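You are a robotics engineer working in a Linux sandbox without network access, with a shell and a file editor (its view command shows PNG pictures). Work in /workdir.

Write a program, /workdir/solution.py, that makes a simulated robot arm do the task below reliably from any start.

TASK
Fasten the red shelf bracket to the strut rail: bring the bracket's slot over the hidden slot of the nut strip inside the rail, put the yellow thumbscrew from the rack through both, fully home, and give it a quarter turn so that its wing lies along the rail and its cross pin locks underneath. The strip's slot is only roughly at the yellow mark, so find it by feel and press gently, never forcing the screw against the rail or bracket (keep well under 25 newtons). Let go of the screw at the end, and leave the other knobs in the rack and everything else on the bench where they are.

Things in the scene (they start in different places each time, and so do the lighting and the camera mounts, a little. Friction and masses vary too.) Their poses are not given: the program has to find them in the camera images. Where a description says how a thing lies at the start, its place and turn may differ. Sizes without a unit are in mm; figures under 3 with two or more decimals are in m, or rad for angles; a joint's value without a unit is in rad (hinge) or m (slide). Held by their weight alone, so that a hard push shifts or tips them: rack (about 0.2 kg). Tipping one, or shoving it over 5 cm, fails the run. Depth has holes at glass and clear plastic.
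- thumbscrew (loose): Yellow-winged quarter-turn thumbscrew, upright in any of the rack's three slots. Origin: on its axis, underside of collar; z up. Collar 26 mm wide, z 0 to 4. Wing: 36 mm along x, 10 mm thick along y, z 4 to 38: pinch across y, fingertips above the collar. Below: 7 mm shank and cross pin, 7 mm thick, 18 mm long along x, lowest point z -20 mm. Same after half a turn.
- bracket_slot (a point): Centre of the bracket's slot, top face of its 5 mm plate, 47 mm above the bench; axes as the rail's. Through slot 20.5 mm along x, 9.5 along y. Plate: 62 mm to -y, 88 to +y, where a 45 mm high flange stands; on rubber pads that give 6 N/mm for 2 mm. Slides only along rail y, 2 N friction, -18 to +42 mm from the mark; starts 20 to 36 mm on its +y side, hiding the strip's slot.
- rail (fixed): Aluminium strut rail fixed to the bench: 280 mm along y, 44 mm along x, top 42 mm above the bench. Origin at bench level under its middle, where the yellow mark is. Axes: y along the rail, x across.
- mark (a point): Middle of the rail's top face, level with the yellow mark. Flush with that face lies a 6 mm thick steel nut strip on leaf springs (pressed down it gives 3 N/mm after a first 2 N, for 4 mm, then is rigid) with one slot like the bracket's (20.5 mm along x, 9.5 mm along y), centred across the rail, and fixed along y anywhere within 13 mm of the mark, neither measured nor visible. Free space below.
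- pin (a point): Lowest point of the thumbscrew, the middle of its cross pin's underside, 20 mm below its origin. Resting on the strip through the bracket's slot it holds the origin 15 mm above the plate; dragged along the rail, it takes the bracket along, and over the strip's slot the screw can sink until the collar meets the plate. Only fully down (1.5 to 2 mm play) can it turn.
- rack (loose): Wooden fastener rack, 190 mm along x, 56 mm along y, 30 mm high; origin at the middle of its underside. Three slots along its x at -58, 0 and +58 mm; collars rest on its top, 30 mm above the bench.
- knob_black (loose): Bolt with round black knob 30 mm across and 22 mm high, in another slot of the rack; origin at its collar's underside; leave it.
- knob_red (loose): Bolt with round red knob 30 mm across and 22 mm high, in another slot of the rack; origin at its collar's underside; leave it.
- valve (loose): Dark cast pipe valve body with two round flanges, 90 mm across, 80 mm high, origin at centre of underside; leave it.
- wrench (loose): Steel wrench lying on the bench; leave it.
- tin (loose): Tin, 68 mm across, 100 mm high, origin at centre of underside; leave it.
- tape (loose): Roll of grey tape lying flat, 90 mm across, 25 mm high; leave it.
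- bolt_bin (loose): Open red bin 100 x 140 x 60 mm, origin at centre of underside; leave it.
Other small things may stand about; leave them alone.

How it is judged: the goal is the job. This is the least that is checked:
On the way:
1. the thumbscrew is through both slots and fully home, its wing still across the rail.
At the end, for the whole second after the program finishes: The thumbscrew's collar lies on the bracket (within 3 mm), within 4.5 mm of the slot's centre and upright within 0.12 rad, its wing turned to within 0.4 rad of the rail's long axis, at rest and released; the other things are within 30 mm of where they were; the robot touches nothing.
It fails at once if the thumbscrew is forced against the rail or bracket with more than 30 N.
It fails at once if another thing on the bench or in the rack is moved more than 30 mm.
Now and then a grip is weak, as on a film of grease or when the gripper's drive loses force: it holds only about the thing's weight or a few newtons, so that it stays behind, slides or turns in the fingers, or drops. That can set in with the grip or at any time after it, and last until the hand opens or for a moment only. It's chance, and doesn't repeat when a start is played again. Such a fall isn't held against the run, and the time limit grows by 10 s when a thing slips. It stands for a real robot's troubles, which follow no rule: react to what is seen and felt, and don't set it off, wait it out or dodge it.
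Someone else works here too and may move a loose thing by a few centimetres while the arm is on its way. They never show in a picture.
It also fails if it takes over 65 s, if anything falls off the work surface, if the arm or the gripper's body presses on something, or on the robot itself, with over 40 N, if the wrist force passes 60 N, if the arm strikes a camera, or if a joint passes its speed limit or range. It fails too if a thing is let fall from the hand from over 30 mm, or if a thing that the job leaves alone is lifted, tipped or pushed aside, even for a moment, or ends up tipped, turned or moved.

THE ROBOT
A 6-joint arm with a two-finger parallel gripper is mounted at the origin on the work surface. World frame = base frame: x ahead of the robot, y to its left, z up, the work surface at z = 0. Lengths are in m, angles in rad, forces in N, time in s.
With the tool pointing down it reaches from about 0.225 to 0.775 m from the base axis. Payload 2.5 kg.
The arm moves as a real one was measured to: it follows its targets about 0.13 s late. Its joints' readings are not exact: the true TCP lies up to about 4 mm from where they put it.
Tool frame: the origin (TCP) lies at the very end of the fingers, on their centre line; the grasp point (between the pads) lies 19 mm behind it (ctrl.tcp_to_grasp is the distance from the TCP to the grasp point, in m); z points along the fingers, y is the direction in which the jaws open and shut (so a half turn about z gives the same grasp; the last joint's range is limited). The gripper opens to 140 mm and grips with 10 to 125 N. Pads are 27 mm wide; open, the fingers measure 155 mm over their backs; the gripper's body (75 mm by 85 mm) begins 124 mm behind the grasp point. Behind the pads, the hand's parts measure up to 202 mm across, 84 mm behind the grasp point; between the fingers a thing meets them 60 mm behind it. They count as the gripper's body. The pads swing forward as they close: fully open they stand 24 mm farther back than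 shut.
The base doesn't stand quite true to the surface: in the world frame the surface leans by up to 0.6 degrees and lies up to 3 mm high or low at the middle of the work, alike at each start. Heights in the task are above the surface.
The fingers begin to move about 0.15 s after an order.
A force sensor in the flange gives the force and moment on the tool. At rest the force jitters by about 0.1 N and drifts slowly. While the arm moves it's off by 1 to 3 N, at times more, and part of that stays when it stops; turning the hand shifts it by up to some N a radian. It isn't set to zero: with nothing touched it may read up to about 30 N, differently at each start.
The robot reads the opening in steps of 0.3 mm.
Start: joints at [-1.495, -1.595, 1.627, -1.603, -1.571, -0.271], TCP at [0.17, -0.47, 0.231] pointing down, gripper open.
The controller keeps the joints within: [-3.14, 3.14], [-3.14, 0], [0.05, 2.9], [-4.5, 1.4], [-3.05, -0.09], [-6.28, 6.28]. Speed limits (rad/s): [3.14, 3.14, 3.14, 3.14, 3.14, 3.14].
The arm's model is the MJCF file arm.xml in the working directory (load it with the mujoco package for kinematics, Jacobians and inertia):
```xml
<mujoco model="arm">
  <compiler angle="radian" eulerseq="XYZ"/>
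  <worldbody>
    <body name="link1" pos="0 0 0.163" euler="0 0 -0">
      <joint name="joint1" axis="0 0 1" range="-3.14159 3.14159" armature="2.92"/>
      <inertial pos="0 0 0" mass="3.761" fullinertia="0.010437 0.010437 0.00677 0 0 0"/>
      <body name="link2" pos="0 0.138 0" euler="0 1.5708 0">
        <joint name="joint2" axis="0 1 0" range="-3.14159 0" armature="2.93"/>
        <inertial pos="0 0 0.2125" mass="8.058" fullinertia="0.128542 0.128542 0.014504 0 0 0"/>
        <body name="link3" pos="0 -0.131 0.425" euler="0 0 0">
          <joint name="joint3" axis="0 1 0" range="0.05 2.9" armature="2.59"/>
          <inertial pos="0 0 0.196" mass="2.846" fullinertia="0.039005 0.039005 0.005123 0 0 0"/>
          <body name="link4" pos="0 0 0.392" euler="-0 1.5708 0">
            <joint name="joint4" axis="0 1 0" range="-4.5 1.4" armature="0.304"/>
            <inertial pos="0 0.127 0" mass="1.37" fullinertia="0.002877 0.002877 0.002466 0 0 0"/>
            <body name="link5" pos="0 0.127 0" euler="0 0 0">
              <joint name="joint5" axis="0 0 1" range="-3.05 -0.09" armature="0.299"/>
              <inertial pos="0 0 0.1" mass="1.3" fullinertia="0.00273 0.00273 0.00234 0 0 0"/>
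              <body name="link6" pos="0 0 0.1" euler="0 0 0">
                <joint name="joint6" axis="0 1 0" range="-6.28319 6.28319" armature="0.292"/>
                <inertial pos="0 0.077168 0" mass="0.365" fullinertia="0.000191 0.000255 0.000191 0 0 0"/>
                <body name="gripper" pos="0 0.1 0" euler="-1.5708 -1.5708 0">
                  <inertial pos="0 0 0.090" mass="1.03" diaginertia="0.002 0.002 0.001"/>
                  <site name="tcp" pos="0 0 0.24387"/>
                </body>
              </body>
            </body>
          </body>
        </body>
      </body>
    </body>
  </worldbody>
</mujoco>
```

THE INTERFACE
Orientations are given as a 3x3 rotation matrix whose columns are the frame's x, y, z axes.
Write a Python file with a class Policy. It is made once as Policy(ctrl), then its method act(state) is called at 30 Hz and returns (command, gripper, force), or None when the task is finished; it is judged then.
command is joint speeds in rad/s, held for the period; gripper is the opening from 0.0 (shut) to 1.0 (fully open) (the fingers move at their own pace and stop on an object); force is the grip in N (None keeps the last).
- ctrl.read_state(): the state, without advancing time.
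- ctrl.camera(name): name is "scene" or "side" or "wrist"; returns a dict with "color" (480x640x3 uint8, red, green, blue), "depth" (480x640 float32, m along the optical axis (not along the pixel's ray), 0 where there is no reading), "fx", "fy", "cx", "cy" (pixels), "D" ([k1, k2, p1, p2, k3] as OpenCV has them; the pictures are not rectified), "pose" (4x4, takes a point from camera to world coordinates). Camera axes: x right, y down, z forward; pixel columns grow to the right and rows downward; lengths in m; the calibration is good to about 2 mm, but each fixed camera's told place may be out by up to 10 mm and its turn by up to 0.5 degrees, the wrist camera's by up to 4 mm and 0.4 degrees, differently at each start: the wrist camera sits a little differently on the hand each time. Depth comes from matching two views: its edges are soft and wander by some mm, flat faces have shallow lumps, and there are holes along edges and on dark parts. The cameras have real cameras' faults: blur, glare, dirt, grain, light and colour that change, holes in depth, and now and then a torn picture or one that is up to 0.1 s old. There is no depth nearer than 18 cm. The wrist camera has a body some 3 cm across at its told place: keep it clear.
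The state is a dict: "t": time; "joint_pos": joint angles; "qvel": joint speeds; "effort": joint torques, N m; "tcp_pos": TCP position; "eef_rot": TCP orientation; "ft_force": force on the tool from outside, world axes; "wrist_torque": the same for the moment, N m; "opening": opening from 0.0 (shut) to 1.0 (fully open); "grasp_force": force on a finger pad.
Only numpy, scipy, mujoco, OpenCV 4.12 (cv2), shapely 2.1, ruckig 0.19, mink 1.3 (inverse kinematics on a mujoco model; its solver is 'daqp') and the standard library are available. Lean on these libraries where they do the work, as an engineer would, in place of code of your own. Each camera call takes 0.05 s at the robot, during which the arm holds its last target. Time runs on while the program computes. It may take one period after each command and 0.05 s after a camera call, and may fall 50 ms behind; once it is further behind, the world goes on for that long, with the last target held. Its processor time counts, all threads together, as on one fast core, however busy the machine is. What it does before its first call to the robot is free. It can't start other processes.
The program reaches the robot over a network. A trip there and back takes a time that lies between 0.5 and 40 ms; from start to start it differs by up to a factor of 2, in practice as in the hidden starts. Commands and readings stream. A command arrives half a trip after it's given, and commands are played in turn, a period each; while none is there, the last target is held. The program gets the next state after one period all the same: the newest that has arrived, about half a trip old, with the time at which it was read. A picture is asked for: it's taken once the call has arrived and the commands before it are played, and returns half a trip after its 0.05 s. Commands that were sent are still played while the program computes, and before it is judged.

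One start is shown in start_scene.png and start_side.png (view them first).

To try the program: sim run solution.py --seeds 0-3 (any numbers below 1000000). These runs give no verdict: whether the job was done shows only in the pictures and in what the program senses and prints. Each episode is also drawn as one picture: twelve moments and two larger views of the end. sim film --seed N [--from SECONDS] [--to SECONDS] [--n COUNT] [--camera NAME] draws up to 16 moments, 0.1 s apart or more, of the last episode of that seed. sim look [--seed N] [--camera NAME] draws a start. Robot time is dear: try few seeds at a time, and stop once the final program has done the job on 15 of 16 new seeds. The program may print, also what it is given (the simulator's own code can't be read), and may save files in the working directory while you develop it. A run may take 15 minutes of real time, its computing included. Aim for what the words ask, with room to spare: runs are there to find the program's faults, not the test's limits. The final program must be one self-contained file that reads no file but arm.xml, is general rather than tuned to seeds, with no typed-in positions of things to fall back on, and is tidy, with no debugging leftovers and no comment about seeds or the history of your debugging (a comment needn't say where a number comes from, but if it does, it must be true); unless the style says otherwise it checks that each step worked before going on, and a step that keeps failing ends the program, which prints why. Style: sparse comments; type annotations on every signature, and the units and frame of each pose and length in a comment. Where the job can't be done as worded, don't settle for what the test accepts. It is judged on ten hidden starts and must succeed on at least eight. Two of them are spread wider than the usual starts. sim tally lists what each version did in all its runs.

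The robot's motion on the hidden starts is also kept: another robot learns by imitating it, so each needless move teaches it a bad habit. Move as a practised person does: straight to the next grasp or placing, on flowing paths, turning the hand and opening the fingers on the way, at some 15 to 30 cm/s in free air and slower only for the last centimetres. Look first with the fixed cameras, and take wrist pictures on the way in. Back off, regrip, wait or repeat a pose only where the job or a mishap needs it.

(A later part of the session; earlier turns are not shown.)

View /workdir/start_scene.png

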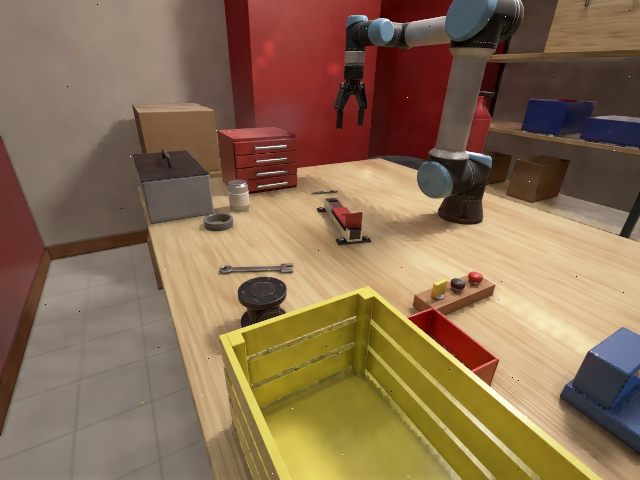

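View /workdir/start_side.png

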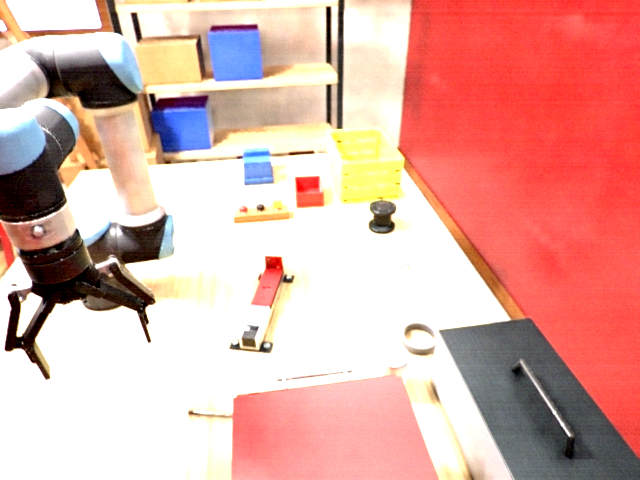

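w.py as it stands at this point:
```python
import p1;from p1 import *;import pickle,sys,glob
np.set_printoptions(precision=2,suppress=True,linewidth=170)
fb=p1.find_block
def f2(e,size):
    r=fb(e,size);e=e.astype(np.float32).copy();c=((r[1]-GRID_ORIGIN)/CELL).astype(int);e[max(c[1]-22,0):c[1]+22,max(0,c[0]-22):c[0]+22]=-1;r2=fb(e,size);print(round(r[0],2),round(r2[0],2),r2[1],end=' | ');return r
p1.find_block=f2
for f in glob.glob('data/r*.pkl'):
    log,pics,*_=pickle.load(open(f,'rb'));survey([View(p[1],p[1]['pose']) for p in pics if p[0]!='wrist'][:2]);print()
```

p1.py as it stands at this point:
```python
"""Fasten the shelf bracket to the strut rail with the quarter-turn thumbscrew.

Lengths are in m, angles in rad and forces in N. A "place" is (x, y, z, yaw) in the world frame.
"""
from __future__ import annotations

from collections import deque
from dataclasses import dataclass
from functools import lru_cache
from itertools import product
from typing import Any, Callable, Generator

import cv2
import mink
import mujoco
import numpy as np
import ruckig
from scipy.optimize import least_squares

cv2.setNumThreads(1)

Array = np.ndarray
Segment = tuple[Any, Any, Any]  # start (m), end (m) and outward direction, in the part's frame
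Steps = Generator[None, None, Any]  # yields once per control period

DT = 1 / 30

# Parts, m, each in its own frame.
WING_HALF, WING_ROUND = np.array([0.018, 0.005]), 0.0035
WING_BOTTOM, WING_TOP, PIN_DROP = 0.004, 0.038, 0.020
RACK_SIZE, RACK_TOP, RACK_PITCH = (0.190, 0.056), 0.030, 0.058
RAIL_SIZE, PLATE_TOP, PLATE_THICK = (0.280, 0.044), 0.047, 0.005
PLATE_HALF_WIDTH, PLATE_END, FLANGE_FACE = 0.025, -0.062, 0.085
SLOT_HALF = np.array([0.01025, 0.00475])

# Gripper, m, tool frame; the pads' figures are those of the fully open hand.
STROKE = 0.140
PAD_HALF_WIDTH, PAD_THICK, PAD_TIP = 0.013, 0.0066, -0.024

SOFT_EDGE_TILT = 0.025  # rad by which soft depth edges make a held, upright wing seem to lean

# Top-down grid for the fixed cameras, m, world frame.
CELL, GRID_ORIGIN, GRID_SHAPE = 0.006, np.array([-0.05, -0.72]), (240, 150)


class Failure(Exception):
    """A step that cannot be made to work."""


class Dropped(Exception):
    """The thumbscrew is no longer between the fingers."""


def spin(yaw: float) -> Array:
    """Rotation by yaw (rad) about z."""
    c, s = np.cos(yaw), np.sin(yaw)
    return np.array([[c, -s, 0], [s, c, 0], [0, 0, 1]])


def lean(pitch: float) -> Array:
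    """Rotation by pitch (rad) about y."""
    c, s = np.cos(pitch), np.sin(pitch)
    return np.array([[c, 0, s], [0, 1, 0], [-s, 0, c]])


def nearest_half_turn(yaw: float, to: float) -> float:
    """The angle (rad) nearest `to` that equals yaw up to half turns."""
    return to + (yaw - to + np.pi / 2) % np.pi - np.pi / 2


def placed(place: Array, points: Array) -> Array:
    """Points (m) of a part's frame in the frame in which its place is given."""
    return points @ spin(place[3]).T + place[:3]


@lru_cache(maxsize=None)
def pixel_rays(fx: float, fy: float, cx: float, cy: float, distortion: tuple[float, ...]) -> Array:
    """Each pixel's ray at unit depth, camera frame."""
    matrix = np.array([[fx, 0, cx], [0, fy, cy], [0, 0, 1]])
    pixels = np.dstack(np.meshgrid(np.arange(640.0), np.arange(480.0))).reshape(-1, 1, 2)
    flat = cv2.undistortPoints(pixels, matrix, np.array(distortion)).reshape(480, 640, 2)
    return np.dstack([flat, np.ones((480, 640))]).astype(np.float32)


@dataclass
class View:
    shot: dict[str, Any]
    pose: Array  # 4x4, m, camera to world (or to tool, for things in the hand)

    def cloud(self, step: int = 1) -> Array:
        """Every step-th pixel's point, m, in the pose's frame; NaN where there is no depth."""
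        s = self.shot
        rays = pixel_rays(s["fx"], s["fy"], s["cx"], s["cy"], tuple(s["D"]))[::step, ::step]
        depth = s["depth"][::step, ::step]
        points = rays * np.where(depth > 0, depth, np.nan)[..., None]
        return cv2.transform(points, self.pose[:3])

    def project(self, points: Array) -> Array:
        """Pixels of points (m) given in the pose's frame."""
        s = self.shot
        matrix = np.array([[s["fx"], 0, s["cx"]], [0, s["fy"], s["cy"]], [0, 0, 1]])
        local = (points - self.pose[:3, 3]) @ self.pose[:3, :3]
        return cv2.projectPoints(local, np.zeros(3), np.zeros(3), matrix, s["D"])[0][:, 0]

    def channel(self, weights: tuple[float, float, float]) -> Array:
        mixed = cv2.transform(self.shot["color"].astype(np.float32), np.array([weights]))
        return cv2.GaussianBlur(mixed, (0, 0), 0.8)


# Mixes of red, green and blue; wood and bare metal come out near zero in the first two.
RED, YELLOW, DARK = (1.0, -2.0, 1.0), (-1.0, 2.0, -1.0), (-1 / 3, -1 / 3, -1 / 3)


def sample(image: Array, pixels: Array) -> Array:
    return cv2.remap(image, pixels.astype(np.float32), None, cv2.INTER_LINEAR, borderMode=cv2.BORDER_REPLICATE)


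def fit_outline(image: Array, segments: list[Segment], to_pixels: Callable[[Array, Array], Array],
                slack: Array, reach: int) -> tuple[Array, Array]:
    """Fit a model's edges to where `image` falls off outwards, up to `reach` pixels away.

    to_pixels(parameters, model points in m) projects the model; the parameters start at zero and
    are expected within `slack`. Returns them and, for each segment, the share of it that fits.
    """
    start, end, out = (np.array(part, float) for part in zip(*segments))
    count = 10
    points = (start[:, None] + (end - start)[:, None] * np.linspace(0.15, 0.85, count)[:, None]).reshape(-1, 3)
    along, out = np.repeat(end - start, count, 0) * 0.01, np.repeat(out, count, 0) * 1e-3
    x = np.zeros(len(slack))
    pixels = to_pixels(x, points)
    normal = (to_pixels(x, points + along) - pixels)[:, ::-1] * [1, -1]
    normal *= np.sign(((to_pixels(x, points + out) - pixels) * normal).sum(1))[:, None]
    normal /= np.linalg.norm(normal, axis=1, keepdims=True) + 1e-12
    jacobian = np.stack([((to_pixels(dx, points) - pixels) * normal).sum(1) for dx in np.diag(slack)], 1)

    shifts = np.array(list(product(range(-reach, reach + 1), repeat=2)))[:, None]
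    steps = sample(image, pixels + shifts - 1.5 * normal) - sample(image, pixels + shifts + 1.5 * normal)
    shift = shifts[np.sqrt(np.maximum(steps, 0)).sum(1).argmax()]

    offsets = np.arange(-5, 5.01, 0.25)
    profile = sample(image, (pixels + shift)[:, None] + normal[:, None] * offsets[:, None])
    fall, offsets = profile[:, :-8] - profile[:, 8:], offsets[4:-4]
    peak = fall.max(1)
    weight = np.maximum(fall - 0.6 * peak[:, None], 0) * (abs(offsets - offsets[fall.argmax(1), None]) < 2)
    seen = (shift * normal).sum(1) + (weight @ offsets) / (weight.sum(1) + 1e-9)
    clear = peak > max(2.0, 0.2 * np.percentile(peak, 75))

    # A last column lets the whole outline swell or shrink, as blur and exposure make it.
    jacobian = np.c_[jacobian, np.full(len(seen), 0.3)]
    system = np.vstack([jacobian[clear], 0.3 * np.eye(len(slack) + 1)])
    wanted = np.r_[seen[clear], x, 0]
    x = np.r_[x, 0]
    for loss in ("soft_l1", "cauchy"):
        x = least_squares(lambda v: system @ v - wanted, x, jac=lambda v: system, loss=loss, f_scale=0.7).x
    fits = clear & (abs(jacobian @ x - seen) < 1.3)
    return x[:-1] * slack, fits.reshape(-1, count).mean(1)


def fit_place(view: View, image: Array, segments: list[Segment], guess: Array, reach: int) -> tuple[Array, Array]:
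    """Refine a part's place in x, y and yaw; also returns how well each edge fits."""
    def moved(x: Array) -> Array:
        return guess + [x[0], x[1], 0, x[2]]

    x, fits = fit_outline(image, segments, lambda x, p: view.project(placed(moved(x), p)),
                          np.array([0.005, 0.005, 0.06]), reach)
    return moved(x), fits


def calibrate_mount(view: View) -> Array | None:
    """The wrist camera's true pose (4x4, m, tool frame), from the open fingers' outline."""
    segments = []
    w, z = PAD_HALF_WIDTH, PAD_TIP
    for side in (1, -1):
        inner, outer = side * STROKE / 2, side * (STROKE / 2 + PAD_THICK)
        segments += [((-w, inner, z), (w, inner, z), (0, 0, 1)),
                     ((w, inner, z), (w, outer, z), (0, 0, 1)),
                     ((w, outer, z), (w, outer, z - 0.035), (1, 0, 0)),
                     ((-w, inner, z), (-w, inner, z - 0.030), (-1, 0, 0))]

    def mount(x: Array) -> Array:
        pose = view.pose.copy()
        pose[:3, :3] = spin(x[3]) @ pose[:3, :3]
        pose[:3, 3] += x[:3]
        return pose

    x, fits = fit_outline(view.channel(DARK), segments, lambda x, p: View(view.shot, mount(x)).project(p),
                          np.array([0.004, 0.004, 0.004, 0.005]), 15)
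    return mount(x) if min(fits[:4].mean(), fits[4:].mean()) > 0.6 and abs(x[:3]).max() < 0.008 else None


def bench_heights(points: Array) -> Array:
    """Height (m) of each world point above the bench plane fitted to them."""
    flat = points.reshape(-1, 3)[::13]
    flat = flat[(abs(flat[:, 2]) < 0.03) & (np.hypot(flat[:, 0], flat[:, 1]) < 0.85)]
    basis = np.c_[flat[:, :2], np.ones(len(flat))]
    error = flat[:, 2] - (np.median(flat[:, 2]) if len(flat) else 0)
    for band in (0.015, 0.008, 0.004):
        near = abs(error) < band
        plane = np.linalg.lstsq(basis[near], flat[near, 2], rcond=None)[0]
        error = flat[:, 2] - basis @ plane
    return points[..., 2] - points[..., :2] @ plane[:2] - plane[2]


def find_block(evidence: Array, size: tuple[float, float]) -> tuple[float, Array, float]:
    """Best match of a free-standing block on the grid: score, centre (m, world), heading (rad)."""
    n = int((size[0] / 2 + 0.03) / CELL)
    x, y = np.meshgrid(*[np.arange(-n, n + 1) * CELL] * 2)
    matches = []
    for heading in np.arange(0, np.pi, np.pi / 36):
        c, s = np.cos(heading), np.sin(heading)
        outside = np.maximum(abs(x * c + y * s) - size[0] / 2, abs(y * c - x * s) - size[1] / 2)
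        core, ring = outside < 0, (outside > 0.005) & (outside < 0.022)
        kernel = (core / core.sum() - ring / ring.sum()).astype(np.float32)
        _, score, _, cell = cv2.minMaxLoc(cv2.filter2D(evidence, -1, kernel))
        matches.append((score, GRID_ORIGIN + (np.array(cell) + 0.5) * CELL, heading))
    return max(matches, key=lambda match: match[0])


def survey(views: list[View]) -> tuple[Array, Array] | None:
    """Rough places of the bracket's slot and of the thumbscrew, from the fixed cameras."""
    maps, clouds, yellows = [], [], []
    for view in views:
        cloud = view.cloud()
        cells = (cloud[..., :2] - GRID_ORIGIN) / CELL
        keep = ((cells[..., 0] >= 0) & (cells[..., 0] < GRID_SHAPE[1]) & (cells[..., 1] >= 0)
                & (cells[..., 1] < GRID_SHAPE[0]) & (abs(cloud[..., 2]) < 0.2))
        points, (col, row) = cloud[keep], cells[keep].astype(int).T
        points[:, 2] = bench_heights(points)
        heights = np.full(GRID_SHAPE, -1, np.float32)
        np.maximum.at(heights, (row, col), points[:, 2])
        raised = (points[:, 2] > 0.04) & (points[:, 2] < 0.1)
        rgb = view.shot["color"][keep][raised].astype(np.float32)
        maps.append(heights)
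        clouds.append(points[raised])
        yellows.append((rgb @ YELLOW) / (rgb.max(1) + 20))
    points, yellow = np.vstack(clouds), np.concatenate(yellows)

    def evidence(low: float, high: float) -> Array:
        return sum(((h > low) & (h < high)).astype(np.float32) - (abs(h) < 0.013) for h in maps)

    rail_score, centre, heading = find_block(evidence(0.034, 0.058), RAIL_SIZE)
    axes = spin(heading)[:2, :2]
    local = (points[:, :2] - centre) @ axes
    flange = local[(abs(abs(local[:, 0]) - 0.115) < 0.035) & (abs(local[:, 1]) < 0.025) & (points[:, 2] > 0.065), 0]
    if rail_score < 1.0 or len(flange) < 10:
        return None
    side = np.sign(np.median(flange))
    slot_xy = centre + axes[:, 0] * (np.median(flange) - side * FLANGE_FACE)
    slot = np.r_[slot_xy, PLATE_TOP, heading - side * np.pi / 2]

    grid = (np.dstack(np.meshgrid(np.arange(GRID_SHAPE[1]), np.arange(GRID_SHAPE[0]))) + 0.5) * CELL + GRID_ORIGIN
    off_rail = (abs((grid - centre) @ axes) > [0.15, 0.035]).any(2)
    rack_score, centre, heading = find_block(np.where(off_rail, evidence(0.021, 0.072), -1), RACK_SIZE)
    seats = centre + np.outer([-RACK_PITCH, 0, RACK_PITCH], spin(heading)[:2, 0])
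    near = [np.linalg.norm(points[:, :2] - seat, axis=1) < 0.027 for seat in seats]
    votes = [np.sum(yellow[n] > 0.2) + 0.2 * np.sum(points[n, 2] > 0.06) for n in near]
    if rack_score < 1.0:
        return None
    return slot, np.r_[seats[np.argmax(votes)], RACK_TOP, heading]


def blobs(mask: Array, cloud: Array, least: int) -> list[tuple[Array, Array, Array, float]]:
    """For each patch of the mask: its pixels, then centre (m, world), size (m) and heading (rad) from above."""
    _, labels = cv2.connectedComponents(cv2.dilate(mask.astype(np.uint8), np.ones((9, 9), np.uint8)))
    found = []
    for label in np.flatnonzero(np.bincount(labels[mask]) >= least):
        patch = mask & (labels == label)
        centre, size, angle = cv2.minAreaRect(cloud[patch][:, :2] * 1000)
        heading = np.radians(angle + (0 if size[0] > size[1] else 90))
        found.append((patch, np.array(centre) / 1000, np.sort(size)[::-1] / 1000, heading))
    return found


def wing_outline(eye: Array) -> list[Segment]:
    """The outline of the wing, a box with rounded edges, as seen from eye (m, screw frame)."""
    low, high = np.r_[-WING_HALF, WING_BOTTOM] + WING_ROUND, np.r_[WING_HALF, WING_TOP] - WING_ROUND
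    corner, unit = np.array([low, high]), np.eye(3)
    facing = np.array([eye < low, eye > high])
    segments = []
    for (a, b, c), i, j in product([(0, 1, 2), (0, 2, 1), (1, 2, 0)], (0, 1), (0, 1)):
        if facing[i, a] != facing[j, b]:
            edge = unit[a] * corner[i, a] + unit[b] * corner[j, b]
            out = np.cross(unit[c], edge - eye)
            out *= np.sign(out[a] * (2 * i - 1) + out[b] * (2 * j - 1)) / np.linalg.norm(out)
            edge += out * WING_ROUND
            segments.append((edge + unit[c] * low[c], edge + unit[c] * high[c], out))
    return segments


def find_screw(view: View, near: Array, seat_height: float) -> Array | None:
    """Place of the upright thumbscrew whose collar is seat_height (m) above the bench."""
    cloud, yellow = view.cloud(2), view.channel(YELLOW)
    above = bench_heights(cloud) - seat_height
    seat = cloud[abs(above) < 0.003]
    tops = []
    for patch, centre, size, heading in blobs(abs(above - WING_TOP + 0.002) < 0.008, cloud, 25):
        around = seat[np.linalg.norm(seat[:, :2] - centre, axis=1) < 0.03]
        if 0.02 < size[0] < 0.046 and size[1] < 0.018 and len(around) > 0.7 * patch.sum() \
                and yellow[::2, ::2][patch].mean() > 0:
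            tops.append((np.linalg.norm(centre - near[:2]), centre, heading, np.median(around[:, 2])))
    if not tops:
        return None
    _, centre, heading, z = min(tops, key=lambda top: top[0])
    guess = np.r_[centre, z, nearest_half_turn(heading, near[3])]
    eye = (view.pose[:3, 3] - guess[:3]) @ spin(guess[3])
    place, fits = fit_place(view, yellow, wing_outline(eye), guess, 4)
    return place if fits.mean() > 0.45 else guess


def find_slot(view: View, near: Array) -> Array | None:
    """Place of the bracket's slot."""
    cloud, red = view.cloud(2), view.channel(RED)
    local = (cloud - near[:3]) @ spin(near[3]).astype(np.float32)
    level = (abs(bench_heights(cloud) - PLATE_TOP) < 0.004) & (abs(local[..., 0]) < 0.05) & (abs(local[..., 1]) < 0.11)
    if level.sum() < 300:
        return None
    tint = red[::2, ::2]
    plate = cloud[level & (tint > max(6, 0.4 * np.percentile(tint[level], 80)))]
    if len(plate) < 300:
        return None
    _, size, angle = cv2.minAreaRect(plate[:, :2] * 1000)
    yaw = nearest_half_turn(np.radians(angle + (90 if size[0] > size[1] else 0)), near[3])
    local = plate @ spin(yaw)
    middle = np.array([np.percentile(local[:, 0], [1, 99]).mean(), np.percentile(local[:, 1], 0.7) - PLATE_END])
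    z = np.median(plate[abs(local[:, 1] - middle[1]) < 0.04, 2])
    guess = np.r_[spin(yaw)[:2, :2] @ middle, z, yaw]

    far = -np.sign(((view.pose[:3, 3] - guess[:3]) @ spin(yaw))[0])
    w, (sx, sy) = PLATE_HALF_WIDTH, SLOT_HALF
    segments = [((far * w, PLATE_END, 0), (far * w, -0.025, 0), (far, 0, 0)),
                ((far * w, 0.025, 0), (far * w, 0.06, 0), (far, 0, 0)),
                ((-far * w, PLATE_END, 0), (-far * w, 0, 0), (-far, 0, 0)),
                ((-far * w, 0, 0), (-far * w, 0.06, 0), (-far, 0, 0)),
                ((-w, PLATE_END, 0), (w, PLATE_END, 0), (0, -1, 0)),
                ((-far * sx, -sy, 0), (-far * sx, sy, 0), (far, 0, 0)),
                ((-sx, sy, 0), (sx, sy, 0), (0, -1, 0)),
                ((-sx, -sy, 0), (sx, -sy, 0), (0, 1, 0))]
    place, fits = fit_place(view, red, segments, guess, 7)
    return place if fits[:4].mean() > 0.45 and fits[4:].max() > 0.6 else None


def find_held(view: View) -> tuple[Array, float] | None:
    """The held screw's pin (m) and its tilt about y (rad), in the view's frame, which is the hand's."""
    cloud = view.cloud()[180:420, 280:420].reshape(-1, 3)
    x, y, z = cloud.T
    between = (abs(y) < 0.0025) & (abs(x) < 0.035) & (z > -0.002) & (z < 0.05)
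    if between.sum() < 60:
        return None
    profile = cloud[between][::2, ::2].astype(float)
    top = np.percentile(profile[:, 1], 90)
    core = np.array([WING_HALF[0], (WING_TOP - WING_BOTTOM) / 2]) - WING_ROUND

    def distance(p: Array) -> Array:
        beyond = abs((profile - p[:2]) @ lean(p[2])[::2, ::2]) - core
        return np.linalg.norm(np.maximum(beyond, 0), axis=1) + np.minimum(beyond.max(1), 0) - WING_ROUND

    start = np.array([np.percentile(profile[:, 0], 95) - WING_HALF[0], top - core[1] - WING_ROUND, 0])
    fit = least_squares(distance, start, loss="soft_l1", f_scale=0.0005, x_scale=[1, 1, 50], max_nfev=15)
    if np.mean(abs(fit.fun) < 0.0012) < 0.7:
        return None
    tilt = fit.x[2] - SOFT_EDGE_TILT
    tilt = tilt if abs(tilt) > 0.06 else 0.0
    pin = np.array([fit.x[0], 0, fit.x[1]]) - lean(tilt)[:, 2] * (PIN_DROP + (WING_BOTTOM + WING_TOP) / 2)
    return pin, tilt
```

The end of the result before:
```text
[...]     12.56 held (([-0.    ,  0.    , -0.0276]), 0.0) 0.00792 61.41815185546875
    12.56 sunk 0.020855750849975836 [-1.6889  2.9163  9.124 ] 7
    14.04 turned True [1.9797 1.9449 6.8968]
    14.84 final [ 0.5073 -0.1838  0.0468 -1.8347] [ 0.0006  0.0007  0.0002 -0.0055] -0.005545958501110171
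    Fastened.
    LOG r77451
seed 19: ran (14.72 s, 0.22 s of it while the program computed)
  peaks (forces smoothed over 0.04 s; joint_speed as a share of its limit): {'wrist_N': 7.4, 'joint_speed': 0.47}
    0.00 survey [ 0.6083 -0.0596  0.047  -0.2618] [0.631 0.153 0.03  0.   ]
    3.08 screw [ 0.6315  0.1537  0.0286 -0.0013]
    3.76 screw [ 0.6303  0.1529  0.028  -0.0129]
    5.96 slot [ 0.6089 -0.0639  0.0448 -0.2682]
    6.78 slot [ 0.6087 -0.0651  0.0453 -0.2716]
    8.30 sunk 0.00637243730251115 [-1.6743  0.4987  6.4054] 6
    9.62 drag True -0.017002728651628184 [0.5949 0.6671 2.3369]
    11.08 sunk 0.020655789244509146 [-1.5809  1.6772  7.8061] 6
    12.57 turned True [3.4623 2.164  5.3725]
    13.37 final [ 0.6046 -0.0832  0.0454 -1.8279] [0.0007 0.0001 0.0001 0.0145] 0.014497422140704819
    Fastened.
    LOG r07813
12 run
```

```bash
cd /workdir; cat > w.py <<'E'
import p1;from p1 import *;import pickle,sys,glob
np.set_printoptions(precision=1,suppress=True,linewidth=200)
ls=p1.least_squares;last=[None]
def f(*a,**k):last[0]=ls(*a,**k);return last[0]
p1.least_squares=f
for n in sorted(glob.glob('data/r*.pkl')):
    log,pics,notes,M,C=pickle.load(open(n,'rb'));T=np.diag([1.,-1,-1,1])@M;o=[]
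    for p in pics:
        if p[0]=='wrist' and p[2]['opening']<.1:
            r=find_held(View(p[1],T));o.append(last[0].x*1e3 if r else np.full(3,np.nan))
    o=np.array(o);print(n[5:11],'x',o[:,0],'tilt',o[:,2].round())
ims=[]
log,pics,notes,M,C=pickle.load(open('data/r29532.pkl','rb'));T=np.diag([1.,-1,-1,1])@M
for p in pics:
    if p[0]=='wrist' and p[2]['opening']<.1:
        cl=View(p[1],T).cloud();k=(abs(cl[...,1])<.0025)&(abs(cl[...,0])<.035)&(cl[...,2]>-.002)&(cl[...,2]<.05);im=np.full((480,300,3),255,np.uint8)
        for x,_,z in cl[k]:cv2.circle(im,(int(50+x*1e4),int(400-z*1e4)),1,(0,0,0))
        cv2.line(im,(230,0),(230,480),(0,0,255));ims.append(im)
log,pics,notes,M,C=pickle.load(open('data/r10923.pkl','rb'))
p=[p for p in pics if abs(p[2]['t']-6.15)<.02][0][1]
cv2.imwrite('a.png',np.vstack([np.hstack(ims[:6]),np.hstack([p['color'][...,::-1],cv2.applyColorMap(np.clip((p['depth']-.25)/.2*255,0,255).astype(np.uint8),cv2.COLORMAP_TURBO),np.zeros((480,520,3),np.uint8)])]))
E
python w.py
```

View /workdir/a.png

```text
r07813 x [-0.7 -0.9 -0.9 -0.7 -0.9] tilt [18. 20. 32. 36. 28.]
r10923 x [0.1 0.2 0.  0.  0.2 0. ] tilt [12.  6. 10.  8. -7.  7.]
r23305 x [-0.2 -0.2 -0.2 -0.1 -0.1  0.2] tilt [24. 23. 25. 14. 43.  4.]
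r23824 x [ 0.5  0.2  0.1  0.2 -0.6 -0.7] tilt [ 9. 14. 30. -4. 18.  6.]
r29191 x [0.9 0.5 0.7 0.8 0.7] tilt [ -4.   8.  -6.  -8. -17.]
r29532 x [0.6 0.9 0.7 0.8 0.8 0.7 0.9] tilt [-30. -25. -46. -35. -32. -32. -43.]
r29571 x [-0.7 -0.7 -0.7 -0.6 -0.5] tilt [-12.  13.  -4.   3.  11.]
r30081 x [0.6 0.8 0.6 0.6 0.7] tilt [14. 14. -4.  4. 22.]
r49405 x [-0.4 -0.7 -0.5 -0.7 -0.4] tilt [ 3. 33.  3. 33. 14.]
r58859 x [-0.5 -0.7 -0.8 -0.6 -0.3] tilt [15. 27. 17. 27.  6.]
r63002 x [-0.  -0.3 -0.  -0.1  0. ] tilt [13. 76. 26. 40. 19.]
r70951 x [ 0.4 -0.   0.4  0.   0.1] tilt [  7.  10. -12.  -8.   1.]
r77451 x [-0.7 -0.4 -0.2 -0.4 -0. ] tilt [19. 19. -1. 16.  3.]
r78025 x [-0.8 -0.8 -0.5 -1.2 -0.8] tilt [19. 24. 25. 42. 48.]
r79164 x [-0.4 -0.4 -0.1 -0.3 -0.3] tilt [31. 23.  8. 38.  9.]
r84433 x [ 0.2  0.1  0.  -0.2 -0.1] tilt [ 7.  4. 18. 35. 11.]
r86045 x [ 0.  -0.4 -0.3 -0.1 -0.2] tilt [ 7. 20. 21. 21.  6.]
r88114 x [0.8 1.  0.6 0.9 0.6 1.1] tilt [31. 36. 40. 47. 19. 20.]
r96118 x [-0.7 -1.4 -0.7 -1.  -0.7] tilt [ 8. 56. 24. 37. 17.]
r99359 x [-0.6 -0.5 -0.7 -0.6 -0.5] tilt [-28. -35.  -7.   4.   5.]
```

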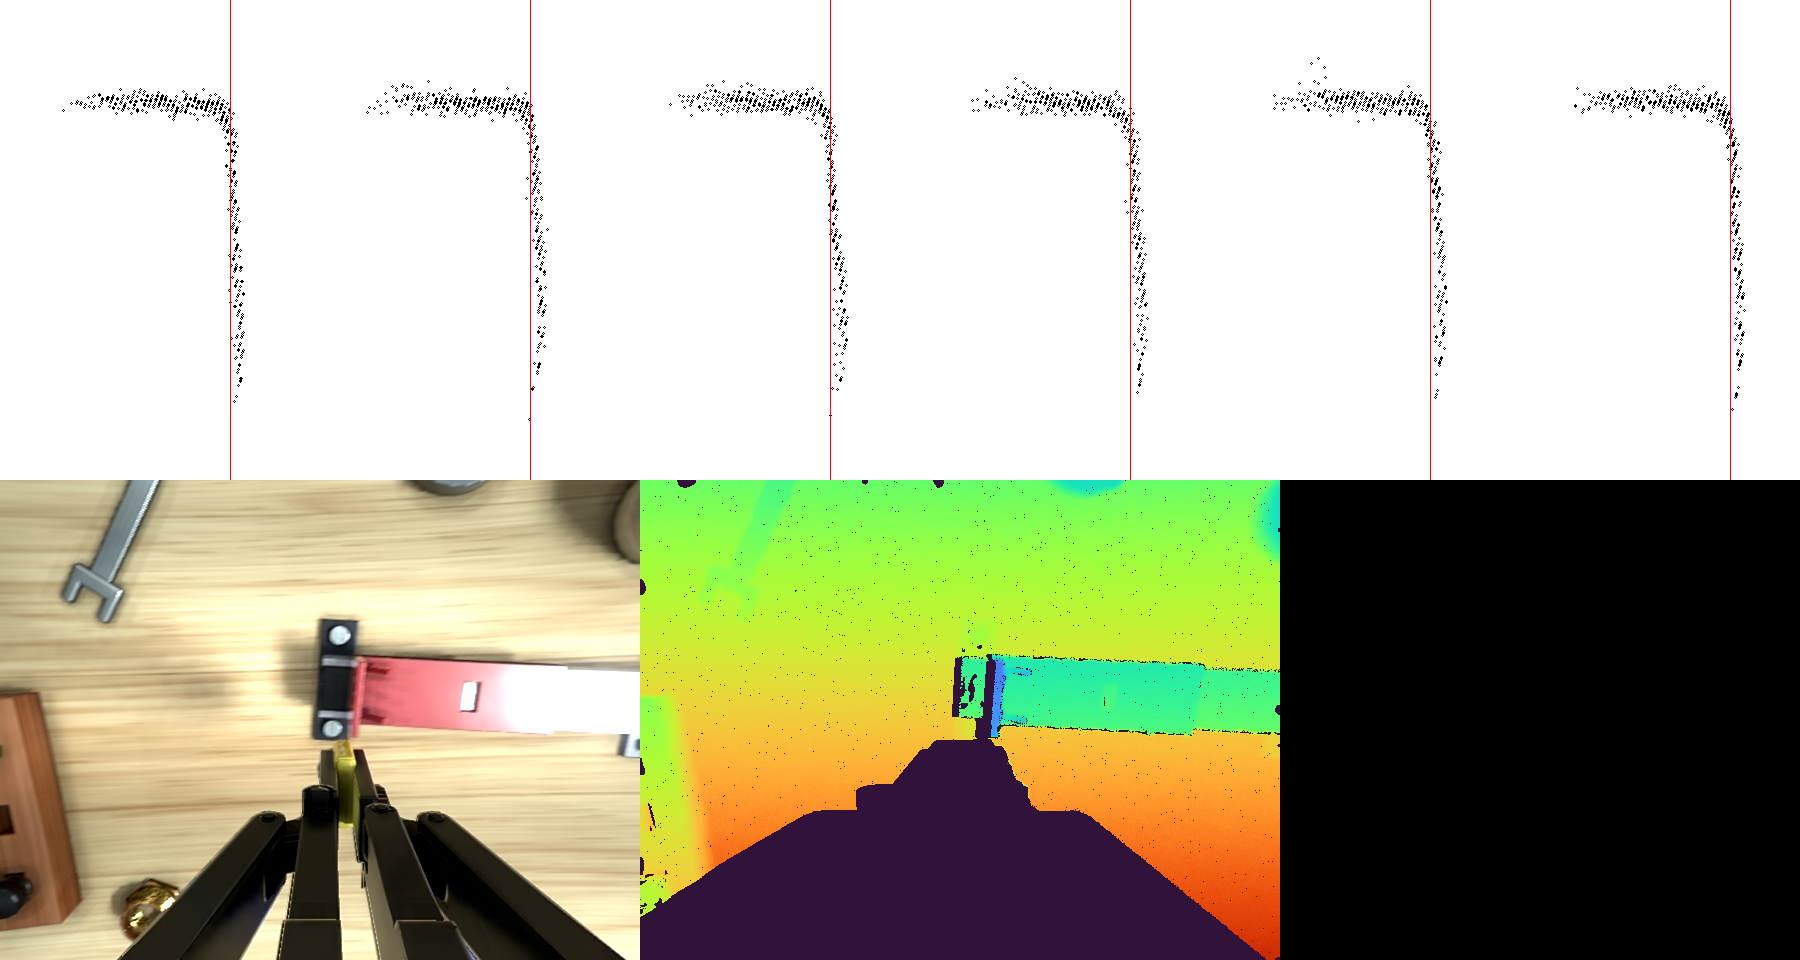

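```bash
cd /workdir; python - <<'E'
s=open('p1.py').read()
a=s.index('    cloud, red = view.cloud(2)');b=s.index('    far = -np.sign')
s=s[:a]+'''    cloud = view.cloud(2)
    above = bench_heights(cloud) - PLATE_TOP
    across, along, _ = np.moveaxis((cloud - near[:3]) @ spin(near[3]), 2, 0)
    region = (abs(across) < 0.05) & (along > -0.11) & (along < 0.07) & (abs(above) < 0.008)
    core = region & (abs(along) < 0.035)
    if core.sum() < 200:
        return None
    level = region & (abs(above - np.median(above[core])) < 0.0022)
    plate = cloud[cv2.medianBlur(level.astype(np.uint8), 5).astype(bool) & level]
    if len(plate) < 300:
        return None
    _, size, angle = cv2.minAreaRect(plate[:, :2] * 1000)
    if max(size) < 90 or not 40 < min(size) < 58:
        return None
    yaw = nearest_half_turn(np.radians(angle + (90 if size[0] > size[1] else 0)), near[3])
    local = plate @ spin(yaw)
    middle = np.array([np.percentile(local[:, 0], [1, 99]).mean(), np.percentile(local[:, 1], 0.3) - PLATE_END])
    z = np.median(plate[abs(local[:, 1] - middle[1]) < 0.04, 2])
    guess = np.r_[spin(yaw)[:2, :2] @ middle, z, yaw]

'''+s[b:]
s=s.replace("""    place, fits = fit_place(view, red, segments, guess, 7)
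    return place if fits[:4].mean() > 0.45 and fits[4:].max() > 0.6 else None""","""    place, fits = fit_place(view, view.channel(RED), segments, guess, 4)
    view.dbg = guess, fits
    return place if fits.mean() > 0.3 else guess""")
open('p1.py','w').write(s)
E
cat > w.py <<'E'
import p1;from p1 import *;import pickle,sys,glob
np.set_printoptions(precision=1,suppress=True,linewidth=200)
for n in sorted(glob.glob('data/r*.pkl')):
    log,pics,notes,M,C=pickle.load(open(n,'rb'));T=np.diag([1.,-1,-1,1])@M;o=[]
    C=C if C is not None else None
    c,st=[(p[1],p[2]) for p in pics if p[0]=='wrist'][0];H=np.eye(4);H[:3,:3]=st['eef_rot'];H[:3,3]=st['tcp_pos'];C=np.linalg.inv(np.linalg.inv(H)@c['pose'])@M
    near=notes[0][1][1];old=[(t,a[1]) for t,a in notes if a[0].startswith('slot')];ref=old[-1][1];print(n[5:11],end=' ')
    for t,s in old[:2]:
        c=[p[1] for p in pics if p[2]['t']==t][0];v=View(c,c['pose']@C);r=find_slot(v,near)
        if r is None:print('NONE',end=' ');continue
        f=lambda p:np.r_[(p-ref)[:3]@spin(ref[3]),(p-ref)[3]]*1e3
        print('g',f(v.dbg[0]),'fit',f(r),v.dbg[1].mean().round(2),end=' ')
    v=View(c,T);h=find_held(v);g=np.array([0,0,h[0][2]+.02,0]);y=v.channel(YELLOW);o=[]
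    for s in [s for s in wing_outline(T[:3,3]-g[:3]) if abs((s[1]-s[0])[1])>1e-4]:
        x,f=fit_outline(y,[s],lambda x,P:v.project(placed(g,P+[x[0],0,0])),np.array([.005]),2);o+=[x[0]*1e3]
    print('| depth x',(h[0][0]*1e3).round(1),'colour far,near',np.array(o))
E
python w.py
```

```text
r07813 g [-0.4  0.1 -0.5  0.8] fit [-0.2  1.2 -0.5  3.4] 1.0 g [ 1.1  0.1  0.  -9.9] fit [ 0.  0.  0. -0.] 0.88 | depth x -0.9 colour far,near [0.  2.6]
r10923 g [-0.4  1.  -0.2 -4.3] fit [ 0.2  1.4 -0.2 13.6] 0.62 g [ 1.6  1.3 -0.1 -2.4] fit [ 0.   1.8 -0.1  0.6] 0.72 | depth x 0.0 colour far,near [0.4 0.1]
r23305 g [ 0.4  0.4 -0.2 -2. ] fit [-0.5  0.7 -0.2 -0.6] 1.0 g [ 1.2  0.3 -0.  -5.8] fit [ 0.  0. -0. -0.] 0.88 | depth x -0.1 colour far,near [ 0.4 -0. ]
r23824 g [-0.6  0.  -0.3 -4. ] fit [-0.4  1.1 -0.3 -0.5] 1.0 g [ 0.9  0.4  0.  -0.4] fit [-0. -0.  0. -0.] 0.8 | depth x 0.1 colour far,near [0.3 2.9]
r29191 g [ -0.    0.6  -0.5 -11. ] fit [-0.7  1.1 -0.5 -1.4] 0.99 g [ 1.2  0.6 -0.  -2.4] fit [ 0.  -1.9 -0.   0.4] 0.81 | depth x 0.7 colour far,near [0.7 0. ]
r29532 g [-0.2 -0.2  0.1 -6.7] fit [-0.3  0.7  0.1  0.6] 0.96 g [  0.8   0.1   0.1 -11.1] fit [ 0.  -0.4  0.1 -0.4] 0.82 | depth x 3.6 colour far,near [ 0.8 -0.3]
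r29571 g [-1.3 -1.  -1.1  3. ] fit [-0.2 -0.9 -1.1 -3.5] 0.9 g [ 1.4 -0.3  0.   1. ] fit [ 0.  -0.   0.   0.1] 0.76 | depth x -0.7 colour far,near [0.9 0.2]
r30081 g [-0.3 -0.3 -0.3  5.9] fit [ 0.3 -0.5 -0.3 -4.5] 1.0 g [ 1.3 -0.4 -0.  -7.5] fit [ 0.  -0.1 -0.   0.1] 0.74 | depth x 0.6 colour far,near [0.8 2.7]
r49405 g [-0.8 -0.2 -0.5 -0.3] fit [-0.2 -0.6 -0.5 -1.7] 1.0 g [  1.2   0.6  -0.  -12.7] fit [ 0.  -0.1 -0.  -0.1] 0.78 | depth x -0.5 colour far,near [ 0.5 -0.3]
r58859 g [  1.5   0.2  -0.8 -11.3] fit [ 0.7  1.7 -0.8  2.6] 0.75 g [ 1.3 -0.  -0.  -2.9] fit [-0. -0. -0. -0.] 0.86 | depth x -0.8 colour far,near [0.7 1.8]
r63002 g [-0.1  2.   0.2 -9.8] fit [-0.1  1.8  0.2 -1.9] 1.0 g [ 0.9  1.9  0.  10.2] fit [-0.   0.1  0.   0.1] 0.79 | depth x -0.0 colour far,near [0.3 0.4]
r70951 g [-0.3  0.  -0.2  1.8] fit [-0.5  0.7 -0.2 -0.4] 0.99 g [  0.9   0.2  -0.  -10.3] fit [ 0.  -0.  -0.  -0.1] 0.85 | depth x 0.4 colour far,near [-1.5  2. ]
r77451 g [-0.4  0.7 -0.3 -0.4] fit [-0.6  0.5 -0.3 -0.3] 1.0 g [ 0.9  0.4 -0.  -2.9] fit [ 0.   0.  -0.   0.1] 0.84 | depth x -0.2 colour far,near [-0.  -0.4]
r78025 g [-0.6 -0.2  0.1 -0.5] fit [-0.1 -0.2  0.1 -3.3] 1.0 g [ 1.1 -0.   0.  -7.9] fit [0.  0.  0.  0.1] 0.8 | depth x -0.5 colour far,near [-0.3  2.5]
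r79164 g [ -0.1   0.2  -0.1 -14.6] fit [-0.3  0.4 -0.1 -1.2] 1.0 g [  1.6   0.4   0.  -21.5] fit [ 0. -0.  0. -0.] 0.82 | depth x -0.1 colour far,near [0.1 2.6]
r84433 g [ 0.1  1.  -0.7 -1.5] fit [-0.3  1.9 -0.7 -4.4] 0.91 g [  1.2  -0.3  -0.  -12.5] fit [-0.  -0.  -0.   0.1] 0.86 | depth x 0.0 colour far,near [ 2.3 -0.3]
r86045 g [-1.5 -0.4 -0.7 -6.9] fit [-1.   0.3 -0.7 -3.3] 1.0 g [ 1.2  0.8  0.  -5.1] fit [0.  0.  0.  0.1] 0.86 | depth x -0.3 colour far,near [ 0.7 -0. ]
r88114 g [-0.3  0.1 -0.9 15.7] fit [-0.4  1.3 -0.9  3.2] 0.98 g [0.8 0.2 0.  0.8] fit [-0. -0.  0.  0.] 0.81 | depth x 0.9 colour far,near [1.8 0.8]
r96118 g [-0.7  1.2 -0.4  0.5] fit [-1.1  1.3 -0.4 -0.6] 1.0 g [1.1 0.3 0.  7.6] fit [-0.  -0.   0.   0.1] 0.85 | depth x -0.7 colour far,near [-0.2  1.3]
r99359 g [-0.  -0.4 -0.9 -1.9] fit [-0.4  1.2 -0.9  1.3] 1.0 g [  1.4   0.1   0.  -17.2] fit [ 0. -0.  0. -0.] 0.82 | depth x -0.7 colour far,near [ 0.9 -0.7]
```

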